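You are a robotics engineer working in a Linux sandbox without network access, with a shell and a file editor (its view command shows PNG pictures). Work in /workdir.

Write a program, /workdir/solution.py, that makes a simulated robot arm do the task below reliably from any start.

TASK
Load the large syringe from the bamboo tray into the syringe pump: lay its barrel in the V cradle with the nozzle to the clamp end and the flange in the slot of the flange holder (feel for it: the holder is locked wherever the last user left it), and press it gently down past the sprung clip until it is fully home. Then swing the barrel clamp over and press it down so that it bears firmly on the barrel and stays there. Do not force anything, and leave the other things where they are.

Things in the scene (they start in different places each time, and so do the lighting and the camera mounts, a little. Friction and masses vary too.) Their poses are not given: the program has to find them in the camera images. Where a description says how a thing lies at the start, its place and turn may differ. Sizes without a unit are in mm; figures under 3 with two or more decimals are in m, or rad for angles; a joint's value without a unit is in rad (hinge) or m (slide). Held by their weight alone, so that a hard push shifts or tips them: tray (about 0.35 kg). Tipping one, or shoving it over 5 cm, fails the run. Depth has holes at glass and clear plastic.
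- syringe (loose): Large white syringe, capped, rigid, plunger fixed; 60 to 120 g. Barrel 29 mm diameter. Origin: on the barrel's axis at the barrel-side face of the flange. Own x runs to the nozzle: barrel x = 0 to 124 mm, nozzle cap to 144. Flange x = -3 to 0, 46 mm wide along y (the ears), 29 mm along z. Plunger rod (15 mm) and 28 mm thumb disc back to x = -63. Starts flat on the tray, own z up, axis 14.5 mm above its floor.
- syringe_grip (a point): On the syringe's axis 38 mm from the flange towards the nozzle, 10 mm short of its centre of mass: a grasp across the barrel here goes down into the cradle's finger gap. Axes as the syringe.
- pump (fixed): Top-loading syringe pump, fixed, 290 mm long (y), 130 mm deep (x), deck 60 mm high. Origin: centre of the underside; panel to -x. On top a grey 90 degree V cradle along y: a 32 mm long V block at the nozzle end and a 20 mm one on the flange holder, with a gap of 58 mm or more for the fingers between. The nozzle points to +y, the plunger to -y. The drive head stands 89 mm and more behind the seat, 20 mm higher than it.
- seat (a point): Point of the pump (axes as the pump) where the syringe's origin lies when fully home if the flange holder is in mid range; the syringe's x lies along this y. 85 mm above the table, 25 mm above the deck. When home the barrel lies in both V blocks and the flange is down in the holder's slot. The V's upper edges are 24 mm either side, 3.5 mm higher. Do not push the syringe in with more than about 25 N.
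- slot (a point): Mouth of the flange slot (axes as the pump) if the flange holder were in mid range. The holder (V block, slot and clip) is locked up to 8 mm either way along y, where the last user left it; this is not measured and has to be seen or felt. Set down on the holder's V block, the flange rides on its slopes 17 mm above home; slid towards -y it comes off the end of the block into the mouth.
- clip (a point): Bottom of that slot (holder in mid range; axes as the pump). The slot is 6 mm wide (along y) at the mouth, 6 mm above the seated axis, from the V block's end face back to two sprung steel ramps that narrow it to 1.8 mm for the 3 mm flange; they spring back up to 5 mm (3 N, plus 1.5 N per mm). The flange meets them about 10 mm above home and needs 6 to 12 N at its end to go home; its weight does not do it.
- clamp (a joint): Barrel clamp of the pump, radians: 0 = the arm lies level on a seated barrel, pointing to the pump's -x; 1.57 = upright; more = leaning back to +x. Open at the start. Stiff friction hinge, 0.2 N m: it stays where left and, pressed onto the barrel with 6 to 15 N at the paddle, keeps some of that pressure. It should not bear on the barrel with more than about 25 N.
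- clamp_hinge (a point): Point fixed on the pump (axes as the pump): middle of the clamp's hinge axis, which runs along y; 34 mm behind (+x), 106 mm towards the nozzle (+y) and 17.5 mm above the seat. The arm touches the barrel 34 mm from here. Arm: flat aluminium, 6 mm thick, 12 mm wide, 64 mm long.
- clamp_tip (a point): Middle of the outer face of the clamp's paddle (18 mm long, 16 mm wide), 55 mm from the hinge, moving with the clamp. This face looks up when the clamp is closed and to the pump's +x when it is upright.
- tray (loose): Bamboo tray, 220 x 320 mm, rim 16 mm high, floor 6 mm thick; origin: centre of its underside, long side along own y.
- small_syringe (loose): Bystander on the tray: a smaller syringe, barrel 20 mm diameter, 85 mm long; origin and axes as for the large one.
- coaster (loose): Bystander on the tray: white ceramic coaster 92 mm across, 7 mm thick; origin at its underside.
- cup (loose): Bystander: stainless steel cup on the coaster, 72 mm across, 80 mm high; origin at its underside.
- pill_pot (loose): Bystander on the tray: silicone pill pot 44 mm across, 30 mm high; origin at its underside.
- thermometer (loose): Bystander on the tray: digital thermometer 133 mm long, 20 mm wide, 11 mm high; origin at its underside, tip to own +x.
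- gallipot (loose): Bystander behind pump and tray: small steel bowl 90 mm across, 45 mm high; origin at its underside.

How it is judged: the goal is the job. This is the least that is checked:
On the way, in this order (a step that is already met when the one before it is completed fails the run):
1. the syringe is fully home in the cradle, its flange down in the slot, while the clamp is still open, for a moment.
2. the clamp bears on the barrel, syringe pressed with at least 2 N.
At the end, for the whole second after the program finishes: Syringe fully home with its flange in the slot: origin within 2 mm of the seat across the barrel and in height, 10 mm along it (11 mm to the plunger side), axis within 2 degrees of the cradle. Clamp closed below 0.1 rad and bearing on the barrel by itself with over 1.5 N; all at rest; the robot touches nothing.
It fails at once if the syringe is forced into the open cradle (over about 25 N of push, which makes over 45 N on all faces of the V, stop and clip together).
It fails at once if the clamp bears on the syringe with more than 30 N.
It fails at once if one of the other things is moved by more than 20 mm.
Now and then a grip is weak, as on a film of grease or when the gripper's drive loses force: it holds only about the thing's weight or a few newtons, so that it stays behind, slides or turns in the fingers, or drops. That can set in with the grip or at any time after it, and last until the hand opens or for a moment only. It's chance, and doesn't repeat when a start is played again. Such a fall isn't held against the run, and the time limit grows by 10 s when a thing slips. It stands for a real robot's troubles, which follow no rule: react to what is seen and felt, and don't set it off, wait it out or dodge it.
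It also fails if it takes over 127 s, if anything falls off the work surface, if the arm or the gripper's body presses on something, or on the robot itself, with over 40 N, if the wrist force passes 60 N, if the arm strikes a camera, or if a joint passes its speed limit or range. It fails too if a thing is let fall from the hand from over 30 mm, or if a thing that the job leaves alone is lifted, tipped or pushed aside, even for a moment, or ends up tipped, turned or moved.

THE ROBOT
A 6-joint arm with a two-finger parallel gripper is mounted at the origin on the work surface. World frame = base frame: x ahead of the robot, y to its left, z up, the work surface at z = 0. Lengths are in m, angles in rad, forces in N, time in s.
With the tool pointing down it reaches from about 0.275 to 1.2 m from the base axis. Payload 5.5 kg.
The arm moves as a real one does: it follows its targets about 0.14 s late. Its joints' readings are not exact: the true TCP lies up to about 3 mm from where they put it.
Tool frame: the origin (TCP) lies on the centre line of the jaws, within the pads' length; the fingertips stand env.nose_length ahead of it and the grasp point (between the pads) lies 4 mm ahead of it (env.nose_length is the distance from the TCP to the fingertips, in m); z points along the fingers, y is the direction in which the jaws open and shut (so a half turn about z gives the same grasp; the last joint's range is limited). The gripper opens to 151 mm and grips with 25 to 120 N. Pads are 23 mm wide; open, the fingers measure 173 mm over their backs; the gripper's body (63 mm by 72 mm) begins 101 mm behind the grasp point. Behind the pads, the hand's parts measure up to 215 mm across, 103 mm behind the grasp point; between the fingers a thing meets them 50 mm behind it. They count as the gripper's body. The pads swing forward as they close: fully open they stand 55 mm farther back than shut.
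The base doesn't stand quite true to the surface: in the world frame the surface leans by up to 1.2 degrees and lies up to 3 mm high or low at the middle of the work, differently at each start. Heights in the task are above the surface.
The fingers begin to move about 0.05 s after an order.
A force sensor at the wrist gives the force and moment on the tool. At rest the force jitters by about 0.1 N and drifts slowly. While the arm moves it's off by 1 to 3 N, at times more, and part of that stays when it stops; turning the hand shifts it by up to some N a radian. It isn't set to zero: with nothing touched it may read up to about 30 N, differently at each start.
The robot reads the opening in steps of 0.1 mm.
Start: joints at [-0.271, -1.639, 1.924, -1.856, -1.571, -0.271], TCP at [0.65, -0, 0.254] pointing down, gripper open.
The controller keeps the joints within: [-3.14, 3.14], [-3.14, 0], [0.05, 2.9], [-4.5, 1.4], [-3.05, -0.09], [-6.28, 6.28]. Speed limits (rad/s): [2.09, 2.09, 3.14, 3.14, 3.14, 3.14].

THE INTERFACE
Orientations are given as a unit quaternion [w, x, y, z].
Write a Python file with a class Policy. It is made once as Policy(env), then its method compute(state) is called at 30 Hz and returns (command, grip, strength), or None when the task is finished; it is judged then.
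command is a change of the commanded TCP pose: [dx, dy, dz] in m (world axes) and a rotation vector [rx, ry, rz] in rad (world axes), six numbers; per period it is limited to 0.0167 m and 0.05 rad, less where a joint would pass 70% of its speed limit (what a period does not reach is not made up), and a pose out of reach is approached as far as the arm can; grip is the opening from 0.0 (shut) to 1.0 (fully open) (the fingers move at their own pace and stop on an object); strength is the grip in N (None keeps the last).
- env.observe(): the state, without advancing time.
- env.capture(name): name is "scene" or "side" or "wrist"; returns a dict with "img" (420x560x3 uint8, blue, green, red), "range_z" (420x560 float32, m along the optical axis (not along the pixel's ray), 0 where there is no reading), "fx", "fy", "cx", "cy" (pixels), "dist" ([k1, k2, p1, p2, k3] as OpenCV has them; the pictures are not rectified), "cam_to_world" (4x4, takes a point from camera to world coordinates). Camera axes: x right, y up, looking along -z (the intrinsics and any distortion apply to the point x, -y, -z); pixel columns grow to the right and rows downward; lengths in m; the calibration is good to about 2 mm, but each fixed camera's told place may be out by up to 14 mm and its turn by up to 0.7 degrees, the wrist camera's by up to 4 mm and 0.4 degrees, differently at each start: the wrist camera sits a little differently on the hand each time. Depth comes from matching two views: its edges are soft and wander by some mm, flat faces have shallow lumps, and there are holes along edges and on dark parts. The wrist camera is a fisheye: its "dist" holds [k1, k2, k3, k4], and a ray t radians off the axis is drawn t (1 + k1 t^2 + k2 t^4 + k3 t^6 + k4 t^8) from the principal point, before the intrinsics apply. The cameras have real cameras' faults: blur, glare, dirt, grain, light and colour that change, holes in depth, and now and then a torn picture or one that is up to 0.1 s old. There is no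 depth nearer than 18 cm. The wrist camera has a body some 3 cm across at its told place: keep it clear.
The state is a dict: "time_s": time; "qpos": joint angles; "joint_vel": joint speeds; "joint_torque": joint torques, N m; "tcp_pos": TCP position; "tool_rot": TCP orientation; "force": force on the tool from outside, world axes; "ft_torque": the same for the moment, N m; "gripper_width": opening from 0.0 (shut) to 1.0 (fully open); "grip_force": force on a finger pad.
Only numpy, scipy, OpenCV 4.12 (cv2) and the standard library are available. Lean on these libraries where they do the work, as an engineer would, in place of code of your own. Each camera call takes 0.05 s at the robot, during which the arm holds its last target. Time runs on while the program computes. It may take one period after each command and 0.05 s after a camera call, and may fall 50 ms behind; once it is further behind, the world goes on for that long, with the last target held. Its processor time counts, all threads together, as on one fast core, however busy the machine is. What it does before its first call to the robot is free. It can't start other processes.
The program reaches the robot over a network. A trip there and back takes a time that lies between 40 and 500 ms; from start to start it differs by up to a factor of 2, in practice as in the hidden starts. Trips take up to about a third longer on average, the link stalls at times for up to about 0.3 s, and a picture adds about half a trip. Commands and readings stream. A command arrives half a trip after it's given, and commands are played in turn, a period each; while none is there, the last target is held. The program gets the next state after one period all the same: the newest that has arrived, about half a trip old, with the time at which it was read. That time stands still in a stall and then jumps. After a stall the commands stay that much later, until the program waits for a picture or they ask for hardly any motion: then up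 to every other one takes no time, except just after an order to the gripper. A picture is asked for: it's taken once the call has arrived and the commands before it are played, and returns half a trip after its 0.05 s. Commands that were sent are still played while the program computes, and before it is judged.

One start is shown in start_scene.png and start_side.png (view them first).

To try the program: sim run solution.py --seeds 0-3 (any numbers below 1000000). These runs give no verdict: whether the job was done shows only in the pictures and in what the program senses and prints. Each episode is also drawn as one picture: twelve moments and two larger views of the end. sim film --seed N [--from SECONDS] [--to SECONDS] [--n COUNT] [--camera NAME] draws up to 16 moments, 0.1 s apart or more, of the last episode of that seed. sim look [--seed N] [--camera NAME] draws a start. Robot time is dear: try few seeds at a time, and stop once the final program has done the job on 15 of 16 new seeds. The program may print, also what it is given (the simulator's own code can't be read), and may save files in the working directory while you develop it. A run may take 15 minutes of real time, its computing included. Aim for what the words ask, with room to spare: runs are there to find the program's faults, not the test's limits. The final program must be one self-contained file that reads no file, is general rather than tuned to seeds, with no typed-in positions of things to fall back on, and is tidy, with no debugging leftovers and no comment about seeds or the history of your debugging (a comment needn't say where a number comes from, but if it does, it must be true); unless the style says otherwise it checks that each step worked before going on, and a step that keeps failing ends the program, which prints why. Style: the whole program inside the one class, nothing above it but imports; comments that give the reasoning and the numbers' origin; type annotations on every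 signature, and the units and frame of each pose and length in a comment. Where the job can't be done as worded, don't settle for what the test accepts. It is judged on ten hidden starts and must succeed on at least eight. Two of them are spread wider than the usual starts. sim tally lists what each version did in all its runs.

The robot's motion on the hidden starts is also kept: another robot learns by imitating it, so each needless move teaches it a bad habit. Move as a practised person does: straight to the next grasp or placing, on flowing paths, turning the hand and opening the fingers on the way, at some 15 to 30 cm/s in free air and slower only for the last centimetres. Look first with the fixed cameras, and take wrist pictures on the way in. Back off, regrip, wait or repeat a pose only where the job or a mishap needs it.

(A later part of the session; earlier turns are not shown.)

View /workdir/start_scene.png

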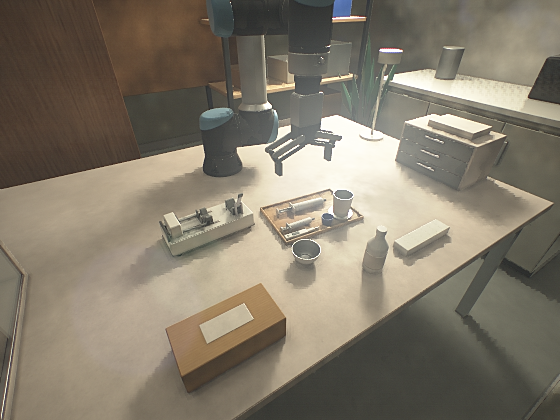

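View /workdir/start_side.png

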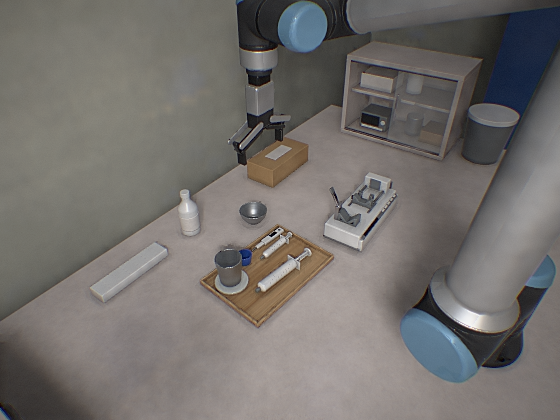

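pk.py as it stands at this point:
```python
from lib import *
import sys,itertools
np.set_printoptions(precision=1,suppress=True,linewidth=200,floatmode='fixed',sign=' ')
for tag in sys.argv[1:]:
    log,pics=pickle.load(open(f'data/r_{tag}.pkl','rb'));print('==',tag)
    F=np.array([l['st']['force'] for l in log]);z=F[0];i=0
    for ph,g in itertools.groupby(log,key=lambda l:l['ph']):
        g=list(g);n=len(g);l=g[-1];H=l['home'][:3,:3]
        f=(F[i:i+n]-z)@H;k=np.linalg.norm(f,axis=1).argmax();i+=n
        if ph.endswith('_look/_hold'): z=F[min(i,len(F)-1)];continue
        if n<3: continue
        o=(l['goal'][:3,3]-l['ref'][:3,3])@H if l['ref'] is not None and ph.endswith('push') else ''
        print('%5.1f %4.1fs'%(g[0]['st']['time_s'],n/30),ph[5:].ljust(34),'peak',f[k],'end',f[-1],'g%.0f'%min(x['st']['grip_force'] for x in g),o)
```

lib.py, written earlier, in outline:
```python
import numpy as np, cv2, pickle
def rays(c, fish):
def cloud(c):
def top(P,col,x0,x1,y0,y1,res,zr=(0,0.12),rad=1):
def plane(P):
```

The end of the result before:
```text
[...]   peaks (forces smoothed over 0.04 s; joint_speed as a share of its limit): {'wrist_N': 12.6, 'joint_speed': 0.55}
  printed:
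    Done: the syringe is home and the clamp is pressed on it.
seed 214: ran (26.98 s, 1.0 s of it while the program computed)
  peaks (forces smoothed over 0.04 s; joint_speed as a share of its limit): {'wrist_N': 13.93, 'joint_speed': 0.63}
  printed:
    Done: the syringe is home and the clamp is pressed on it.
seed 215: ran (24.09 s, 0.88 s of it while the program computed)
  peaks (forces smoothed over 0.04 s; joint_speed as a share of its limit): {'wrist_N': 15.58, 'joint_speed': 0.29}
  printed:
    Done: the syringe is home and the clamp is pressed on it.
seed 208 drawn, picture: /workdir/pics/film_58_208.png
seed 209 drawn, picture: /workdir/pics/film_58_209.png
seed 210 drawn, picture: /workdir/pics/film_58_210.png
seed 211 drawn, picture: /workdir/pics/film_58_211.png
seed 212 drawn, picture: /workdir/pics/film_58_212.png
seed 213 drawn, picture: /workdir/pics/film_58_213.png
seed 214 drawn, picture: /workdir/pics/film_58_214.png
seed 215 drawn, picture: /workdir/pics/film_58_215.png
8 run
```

```bash
cd /workdir && sim film --seed 211 --from 9 --to 19 --n 16 --camera wrist; cp pics/$(ls -t pics | head -1) c.png; sim film --seed 208 --from 5 --to 14 --n 12 --camera side;  cp pics/$(ls -t pics | head -1) d.png; python3 -c "
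import cv2,numpy as np
a=[cv2.imread(f'pics/film_58_{n}.png')[675:935,160:440] for n in range(208,216)]
cv2.imwrite('b.png',cv2.resize(np.vstack([np.hstack(a[:4]),np.hstack(a[4:])]),None,fx=1.5,fy=1.5,interpolation=cv2.INTER_CUBIC))"
```

View /workdir/c.png

View /workdir/d.png

View /workdir/b.png

```text
picture: /workdir/pics/part_5_211.png
picture: /workdir/pics/part_6_208.png
```

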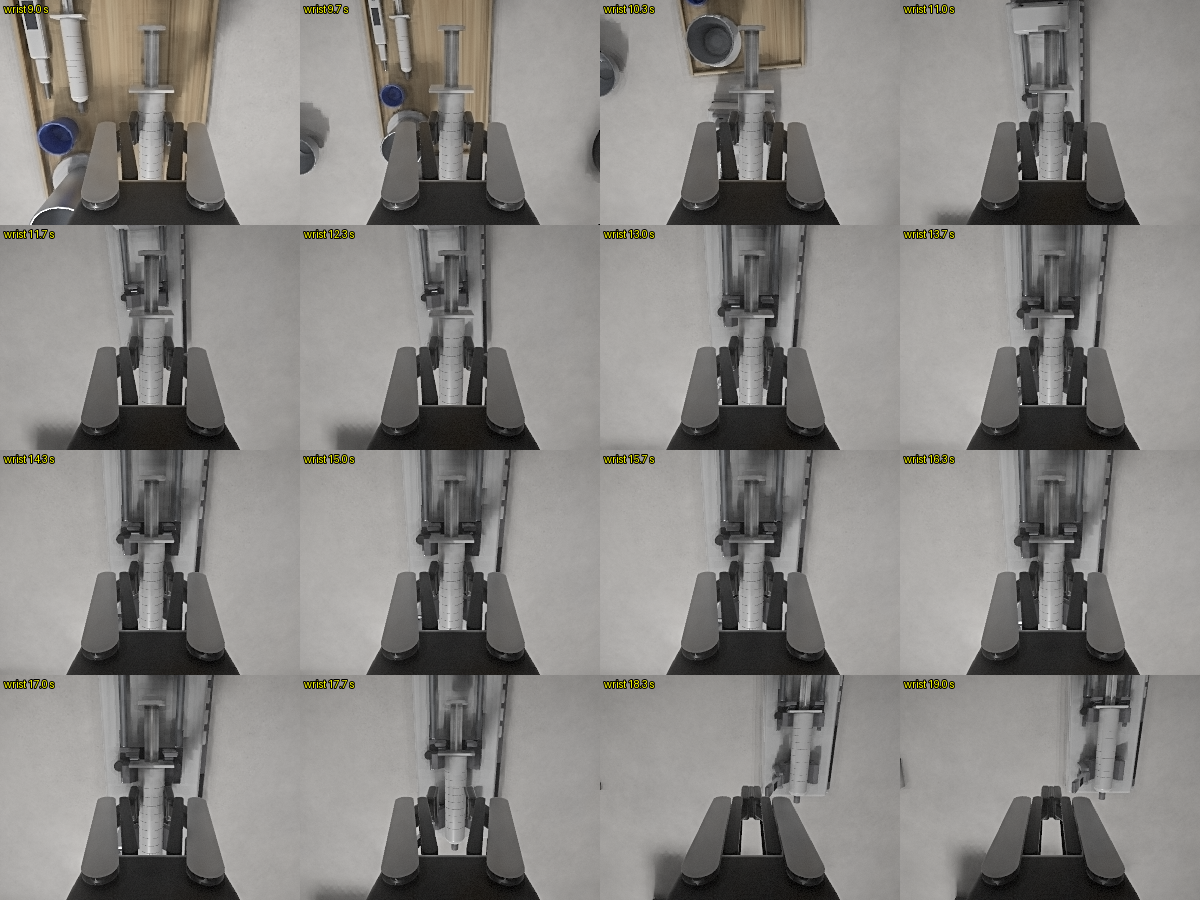

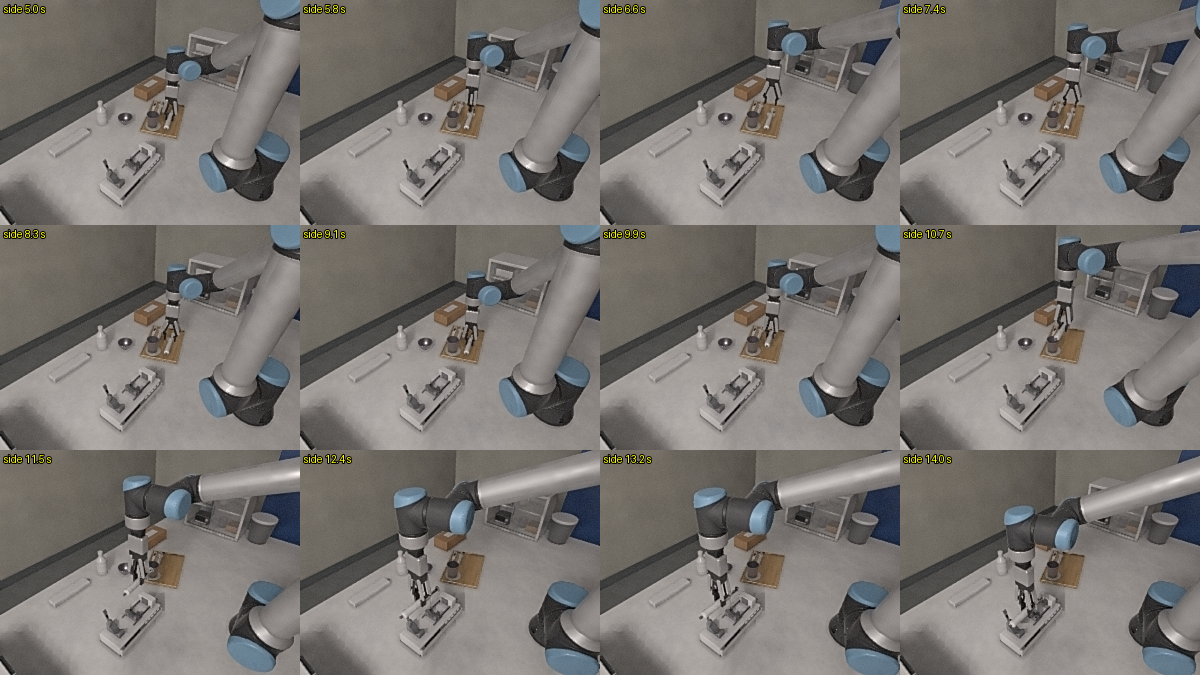

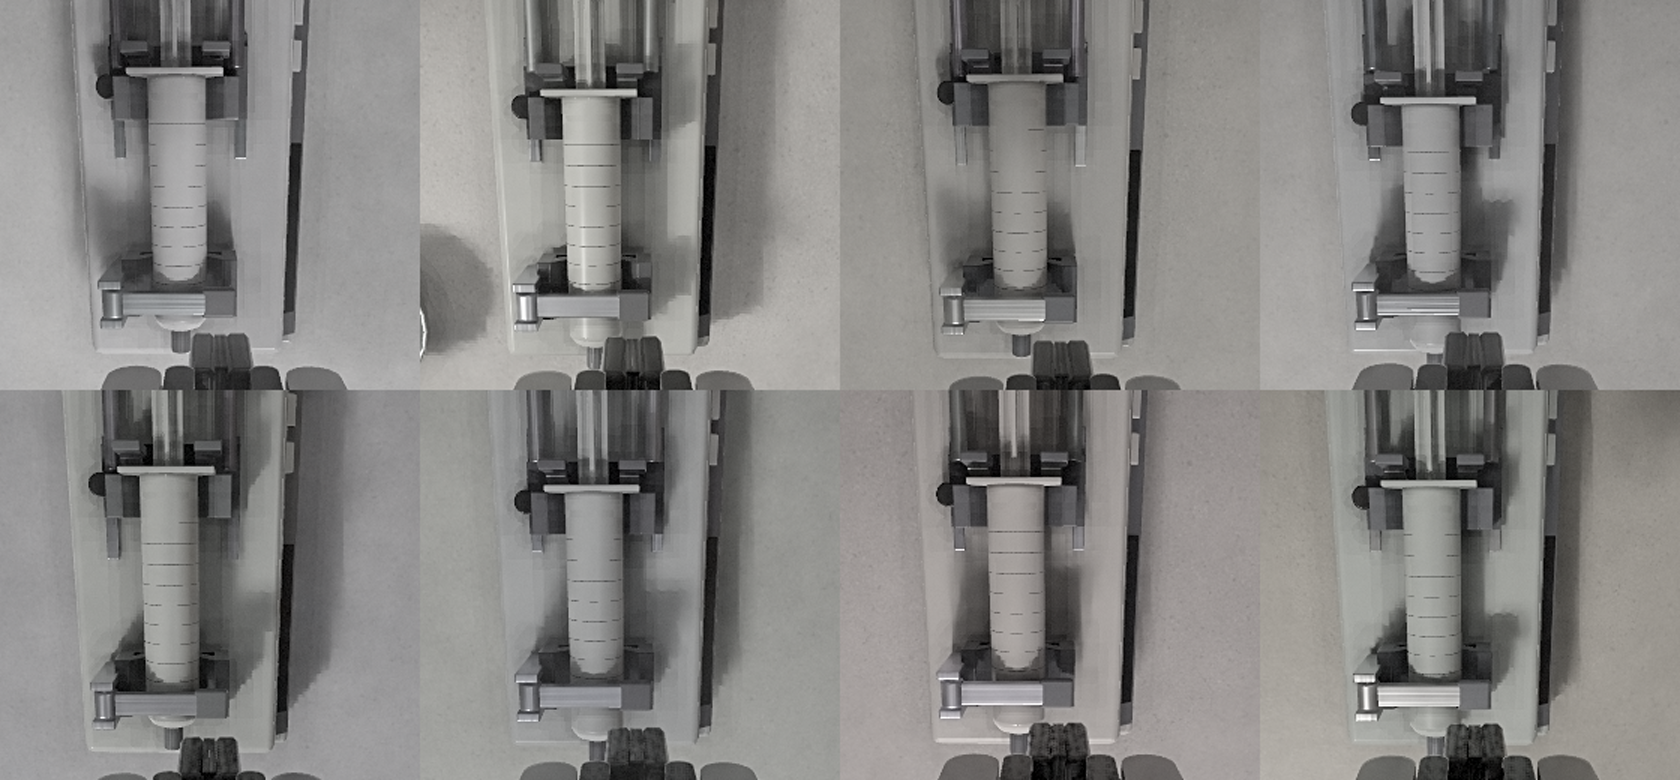

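```bash
cd /workdir && sim film --seed 211 --from 3 --to 9 --n 16 --camera wrist; cp pics/$(ls -t pics | head -1) c.png; cat solution.py hook.py > dev.py; sim run dev.py --seeds 211,215 | grep -v drawn | tee o.txt; python3 pk.py $(grep TAG o.txt | awk '{print $2}')
```

View /workdir/c.png

```text
picture: /workdir/pics/part_7_211.png
seed 211: ran (21.88 s, 0.96 s of it while the program computed)
  peaks (forces smoothed over 0.04 s; joint_speed as a share of its limit): {'wrist_N': 22.31, 'joint_speed': 0.38}
  printed:
    TAG 1802
       at [426. 285.] yaw 0 score 3.36
       at [ 415.  -127.5] yaw 101 score 3.66
       hand [38.34  0.18 12.6 ] [ 0.58 -0.08  0.28] holder 5.4
       ends [  0.08  -0.39   0.33  -0.28 104.61   0.37]
       clamp 1.94
       ends [ -0.56   0.38   0.49  -1.04 105.38   0.38]
       clamp 0.01
    Done: the syringe is home and the clamp is pressed on it.
seed 215: ran (24.82 s, 1.07 s of it while the program computed)
  peaks (forces smoothed over 0.04 s; joint_speed as a share of its limit): {'wrist_N': 14.7, 'joint_speed': 0.29}
  printed:
    TAG 1585
       at [546. 237.] yaw 9 score 3.58
       at [ 540. -245.] yaw 110 score 3.79
       hand [39.04  0.02 12.7 ] [ 0.25 -0.02  0.04] holder 2.4
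       ends [ -0.07  -0.28   0.3   -0.01 104.72  -0.1 ]
       clamp 1.79
       ends [ -0.22  -0.97   0.44  -0.46 104.03   0.31]
       clamp 0.00
    Done: the syringe is home and the clamp is pressed on it.
2 run
== 1802
  0.0  1.5s _find/_fly/_travel                 peak [-2.9 -1.8 -2.5] end [-2.2 -1.8 -1.5] g0 
  2.6  0.9s _load/_pick/_travel                peak [ 1.0 -1.2  0.0] end [ 0.4 -1.0 -0.4] g0 
  4.0  0.1s _load/_pick/_hold                  peak [ 1.2 -1.4 -0.9] end [ 1.2 -1.4 -0.9] g0 
  4.2  0.5s _load/_pick                        peak [-1.4  1.4 10.5] end [-1.4  1.4 10.5] g0 
  4.7  2.7s _load/_fly/_travel                 peak [-1.8  1.8 12.7] end [ 0.8 -0.1 -1.5] g42 
  7.7  0.8s _load/_enter_slot/_travel          peak [ 1.0 -0.5 -1.5] end [ 0.7 -0.9 -0.8] g50 
  9.2  2.0s _load/_enter_slot/_enter_mouth     peak [ 0.1  2.3  1.6] end [ 0.1  2.3  1.5] g50 
 11.2  2.3s _load/_press_home/_push/_push      peak [-4.0  1.4 10.0] end [-2.4  0.7  8.5] g51 [-0.9 -0.7 -0.1]
 13.5  0.1s _load/_press_home/_let_go/_hold    peak [-2.1  0.8  8.5] end [-1.8  1.2  8.1] g52 
 13.7  1.2s _load/_press_home/_inspect         peak [-2.0  0.9  9.0] end [-0.4 -0.3  1.0] g0 
 15.1  2.3s _close_clamp/_travel               peak [ 5.1 -2.2  5.2] end [ 2.9 -0.4  2.3] g0 
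 18.1  0.7s _close_clamp/_push/_push           peak [-3.5 -3.1 15.1] end [-3.5 -3.1 15.1] g1 [ 0.4  0.0 -0.7]
 18.7  0.8s _inspect                           peak [-7.0 -5.1 21.6] end [-0.3 -0.2  0.4] g0 
== 1585
  0.0  1.5s _find/_fly/_travel                 peak [ 2.5 -0.3  0.6] end [-0.6 -0.8 -0.1] g0 
  2.9  0.9s _load/_pick/_travel                peak [ 0.7  1.0  2.0] end [ 0.4  0.8  1.3] g0 
  4.7  0.1s _load/_pick/_hold                  peak [ 0.3  0.8  1.2] end [ 0.1  0.8  0.7] g0 
  4.8  0.7s _load/_pick                        peak [-0.3  2.1  5.1] end [ 0.1  1.1  4.1] g0 
  5.5  3.1s _load/_fly/_travel                 peak [-1.7  3.6 13.8] end [ 0.6  1.1  0.2] g42 
  8.8  0.9s _load/_enter_slot/_travel          peak [ 1.1 -1.0  1.3] end [ 0.9 -1.3  0.7] g51 
 10.6  2.1s _load/_enter_slot/_enter_mouth     peak [-0.1 -2.1 -0.9] end [ 0.5  1.1  1.4] g51 
 12.6  2.9s _load/_press_home/_push/_push      peak [-5.7  0.1 12.6] end [-2.4 -0.2  9.5] g51 [-1.3 -0.5 -0.4]
 15.6  0.1s _load/_press_home/_let_go/_hold    peak [-2.1 -0.1  9.4] end [-1.3 -0.3  8.7] g52 
 15.7  1.2s _load/_press_home/_inspect         peak [-1.2 -0.6  9.4] end [-0.1 -1.1  2.1] g0 
 17.1  2.2s _close_clamp/_travel               peak [ 6.3 -0.1 -2.0] end [ 4.2  0.3  2.5] g0 
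 20.3  1.0s _close_clamp/_push/_push           peak [-1.2 -0.6  9.2] end [-1.2 -0.6  9.2] g1 [ 0.4  0.0 -0.9]
 21.3  0.8s _inspect                           peak [-4.3 -0.9 14.6] end [-0.4 -0.2 -0.4] g0
```

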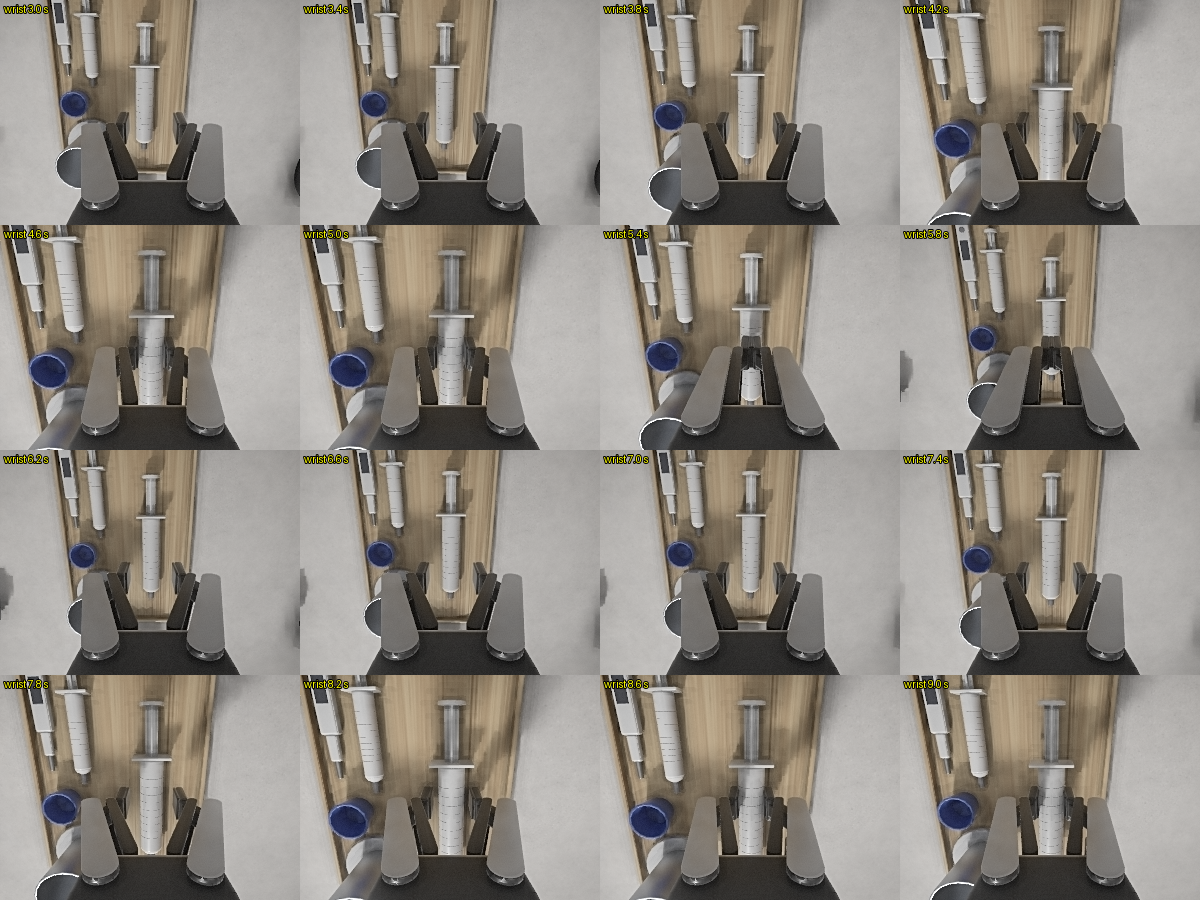

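```bash
cd /workdir && python3 - <<'E'
from lib import *
import glob,os
np.set_printoptions(precision=1,suppress=True,linewidth=200,floatmode='fixed',sign=' ')
for f in sorted(glob.glob('data/r_*.pkl'),key=os.path.getmtime)[-14:]:
    log,pics=pickle.load(open(f,'rb'))
    I=[i for i,l in enumerate(log) if '_close_clamp' in l['ph']]
    P=[i for i in I if '_push' in log[i]['ph']]
    if not P: continue
    z=log[I[0]]['st']['force'];ref=log[P[0]]['ref'];H=log[P[0]]['home'][:3,:3]
    rows=[(l['st']['time_s'],((l['goal']-ref)[:3,3]@H)[2],((l['st']['tcp_pos']*1000-ref[:3,3])@H)[2],*((l['st']['force']-z)@H)[[0,2]],'_push' in l['ph']) for l in log[P[0]-6:P[-1]+22]]
    R=np.array(rows);k=R[:,4].argmax()
    print('==',f[7:11],'peak %.1f at tcp %.2f minorder %.2f  push %.1fs'%(R[k,4],R[k,2],R[:,1].min(),len(P)/30), 'tcp at 6N %.2f'%R[np.where(R[:k,4]<6)[0][-1],2])
    if f[7:11] in('1802','1585'):
        for r in R[::1 if f[7:11]=='1802' else 2]: print('%.2f ord %.2f tcp %.2f Fx %.1f Fz %.1f %d'%tuple(r))
E
```

```text
== 7462 peak 10.7 at tcp -0.98 minorder -1.71  push 2.2s tcp at 6N -0.79
== 1720 peak 10.1 at tcp 0.06 minorder -0.79  push 1.2s tcp at 6N 0.26
== 1207 peak 11.0 at tcp -2.04 minorder -2.69  push 3.2s tcp at 6N -1.84
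== 2296 peak 10.6 at tcp -1.30 minorder -2.10  push 2.5s tcp at 6N -1.11
== 6751 peak 11.2 at tcp -0.42 minorder -1.35  push 1.8s tcp at 6N -0.19
== 9810 peak 10.7 at tcp -1.14 minorder -1.98  push 2.5s tcp at 6N -0.96
== 6269 peak 11.4 at tcp -1.07 minorder -1.98  push 2.6s tcp at 6N -0.83
== 6002 peak 13.7 at tcp 0.19 minorder -0.73  push 1.0s tcp at 6N 0.53
== 2671 peak 11.6 at tcp -1.52 minorder -2.18  push 2.7s tcp at 6N -1.30
== 5812 peak 12.1 at tcp -0.76 minorder -1.48  push 1.9s tcp at 6N -0.49
== 3680 peak 11.6 at tcp -0.73 minorder -1.55  push 2.2s tcp at 6N -0.38
== 9021 peak 11.7 at tcp -0.77 minorder -1.60  push 2.3s tcp at 6N -0.46
== 1802 peak 21.6 at tcp 0.55 minorder -0.70  push 0.7s tcp at 6N 1.10
17.87 ord 4.22 tcp 24.49 Fx 3.5 Fz 2.0 0
17.90 ord 3.42 tcp 22.48 Fx 3.3 Fz 2.5 0
17.93 ord 2.79 tcp 20.44 Fx 3.3 Fz 3.0 0
17.97 ord 2.33 tcp 18.46 Fx 3.0 Fz 2.4 0
18.00 ord 2.05 tcp 16.55 Fx 2.9 Fz 2.4 0
18.03 ord 1.95 tcp 14.73 Fx 2.9 Fz 2.3 0
18.07 ord 1.55 tcp 13.00 Fx 2.6 Fz 3.0 1
18.09 ord 1.15 tcp 11.76 Fx 2.6 Fz 2.7 1
18.13 ord 0.79 tcp 9.86 Fx 3.0 Fz 2.9 1
18.17 ord 0.50 tcp 8.47 Fx 3.0 Fz 3.0 1
18.20 ord 0.27 tcp 7.22 Fx 2.6 Fz 2.8 1
18.23 ord 0.08 tcp 6.38 Fx 2.6 Fz 2.8 1
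18.27 ord -0.07 tcp 5.16 Fx 2.2 Fz 3.2 1
18.30 ord -0.19 tcp 4.37 Fx 2.2 Fz 2.8 1
18.33 ord -0.29 tcp 3.75 Fx 1.8 Fz 2.7 1
18.37 ord -0.36 tcp 3.25 Fx 2.0 Fz 3.0 1
18.38 ord -0.43 tcp 3.04 Fx 2.1 Fz 2.9 1
18.43 ord -0.48 tcp 2.44 Fx 2.2 Fz 3.2 1
18.46 ord -0.52 tcp 2.15 Fx 1.9 Fz 2.9 1
18.49 ord -0.55 tcp 1.79 Fx 2.1 Fz 3.3 1
18.53 ord -0.58 tcp 1.39 Fx 1.6 Fz 3.3 1
18.57 ord -0.61 tcp 1.10 Fx 1.3 Fz 5.7 1
18.60 ord -0.64 tcp 0.96 Fx -0.5 Fz 9.2 1
18.62 ord -0.66 tcp 0.89 Fx -1.5 Fz 11.1 1
18.66 ord -0.68 tcp 0.81 Fx -2.8 Fz 13.3 1
18.69 ord -0.70 tcp 0.76 Fx -3.5 Fz 15.1 1
18.73 ord -0.28 tcp 0.71 Fx -4.2 Fz 16.2 0
18.77 ord 0.94 tcp 0.67 Fx -5.0 Fz 17.7 0
18.79 ord 2.88 tcp 0.65 Fx -5.4 Fz 18.5 0
18.83 ord 5.47 tcp 0.63 Fx -5.8 Fz 19.5 0
18.86 ord 8.63 tcp 0.61 Fx -6.0 Fz 19.7 0
18.90 ord 12.30 tcp 0.59 Fx -6.3 Fz 20.6 0
18.93 ord 16.41 tcp 0.58 Fx -6.7 Fz 20.9 0
18.97 ord 20.87 tcp 0.56 Fx -7.0 Fz 21.3 0
19.00 ord 25.63 tcp 0.55 Fx -7.0 Fz 21.6 0
19.03 ord 30.60 tcp 0.58 Fx -6.5 Fz 19.9 0
19.06 ord 35.72 tcp 0.64 Fx -4.5 Fz 14.7 0
19.10 ord 40.91 tcp 0.92 Fx -0.2 Fz 2.7 0
19.13 ord 46.09 tcp 1.47 Fx -0.9 Fz -1.1 0
19.17 ord 51.21 tcp 2.60 Fx -0.7 Fz -1.0 0
19.19 ord 56.18 tcp 3.91 Fx -1.0 Fz -1.0 0
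19.23 ord 60.94 tcp 6.89 Fx -0.7 Fz -0.7 0
19.26 ord 65.40 tcp 9.11 Fx -0.1 Fz -0.3 0
19.30 ord 69.51 tcp 13.42 Fx -0.2 Fz -0.6 0
19.33 ord 73.18 tcp 17.34 Fx -0.7 Fz -1.2 0
19.37 ord 76.35 tcp 21.62 Fx -1.0 Fz -0.7 0
19.40 ord 78.93 tcp 26.19 Fx -1.2 Fz -0.5 0
== 1585 peak 14.6 at tcp 0.05 minorder -0.92  push 1.0s tcp at 6N 0.44
20.09 ord 4.30 tcp 36.15 Fx 4.8 Fz 0.8 0
20.15 ord 2.82 tcp 32.75 Fx 4.3 Fz 1.8 0
20.23 ord 2.05 tcp 27.62 Fx 4.5 Fz 2.3 0
20.29 ord 1.55 tcp 23.98 Fx 4.3 Fz 2.7 1
20.36 ord 0.79 tcp 19.99 Fx 3.5 Fz 2.8 1
20.43 ord 0.27 tcp 15.60 Fx 3.6 Fz 3.2 1
20.49 ord -0.07 tcp 12.50 Fx 3.3 Fz 2.8 1
20.57 ord -0.29 tcp 9.04 Fx 3.5 Fz 2.3 1
20.63 ord -0.43 tcp 6.54 Fx 2.7 Fz 2.8 1
20.69 ord -0.52 tcp 4.85 Fx 2.6 Fz 2.7 1
20.76 ord -0.58 tcp 3.54 Fx 2.1 Fz 3.0 1
20.83 ord -0.65 tcp 2.56 Fx 2.2 Fz 3.3 1
20.90 ord -0.72 tcp 1.81 Fx 2.1 Fz 3.0 1
20.95 ord -0.79 tcp 1.34 Fx 2.1 Fz 3.0 1
21.02 ord -0.86 tcp 0.78 Fx 1.7 Fz 3.1 1
21.10 ord -0.92 tcp 0.44 Fx 0.9 Fz 5.3 1
21.16 ord -0.92 tcp 0.33 Fx -0.2 Fz 7.5 1
21.23 ord -0.92 tcp 0.26 Fx -1.2 Fz 9.2 1
21.30 ord 0.72 tcp 0.22 Fx -1.9 Fz 10.2 0
21.37 ord 5.26 tcp 0.18 Fx -2.4 Fz 11.1 0
21.43 ord 12.11 tcp 0.15 Fx -2.8 Fz 11.9 0
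21.49 ord 20.71 tcp 0.12 Fx -3.1 Fz 12.6 0
21.55 ord 30.46 tcp 0.09 Fx -3.7 Fz 13.5 0
21.63 ord 40.79 tcp 0.06 Fx -3.8 Fz 14.5 0
21.70 ord 51.13 tcp 0.05 Fx -4.3 Fz 14.6 0
21.77 ord 60.88 tcp 0.15 Fx -1.7 Fz 8.0 0
21.82 ord 69.47 tcp 0.67 Fx -0.9 Fz -0.9 0
21.90 ord 76.33 tcp 3.62 Fx -0.2 Fz -0.6 0
```

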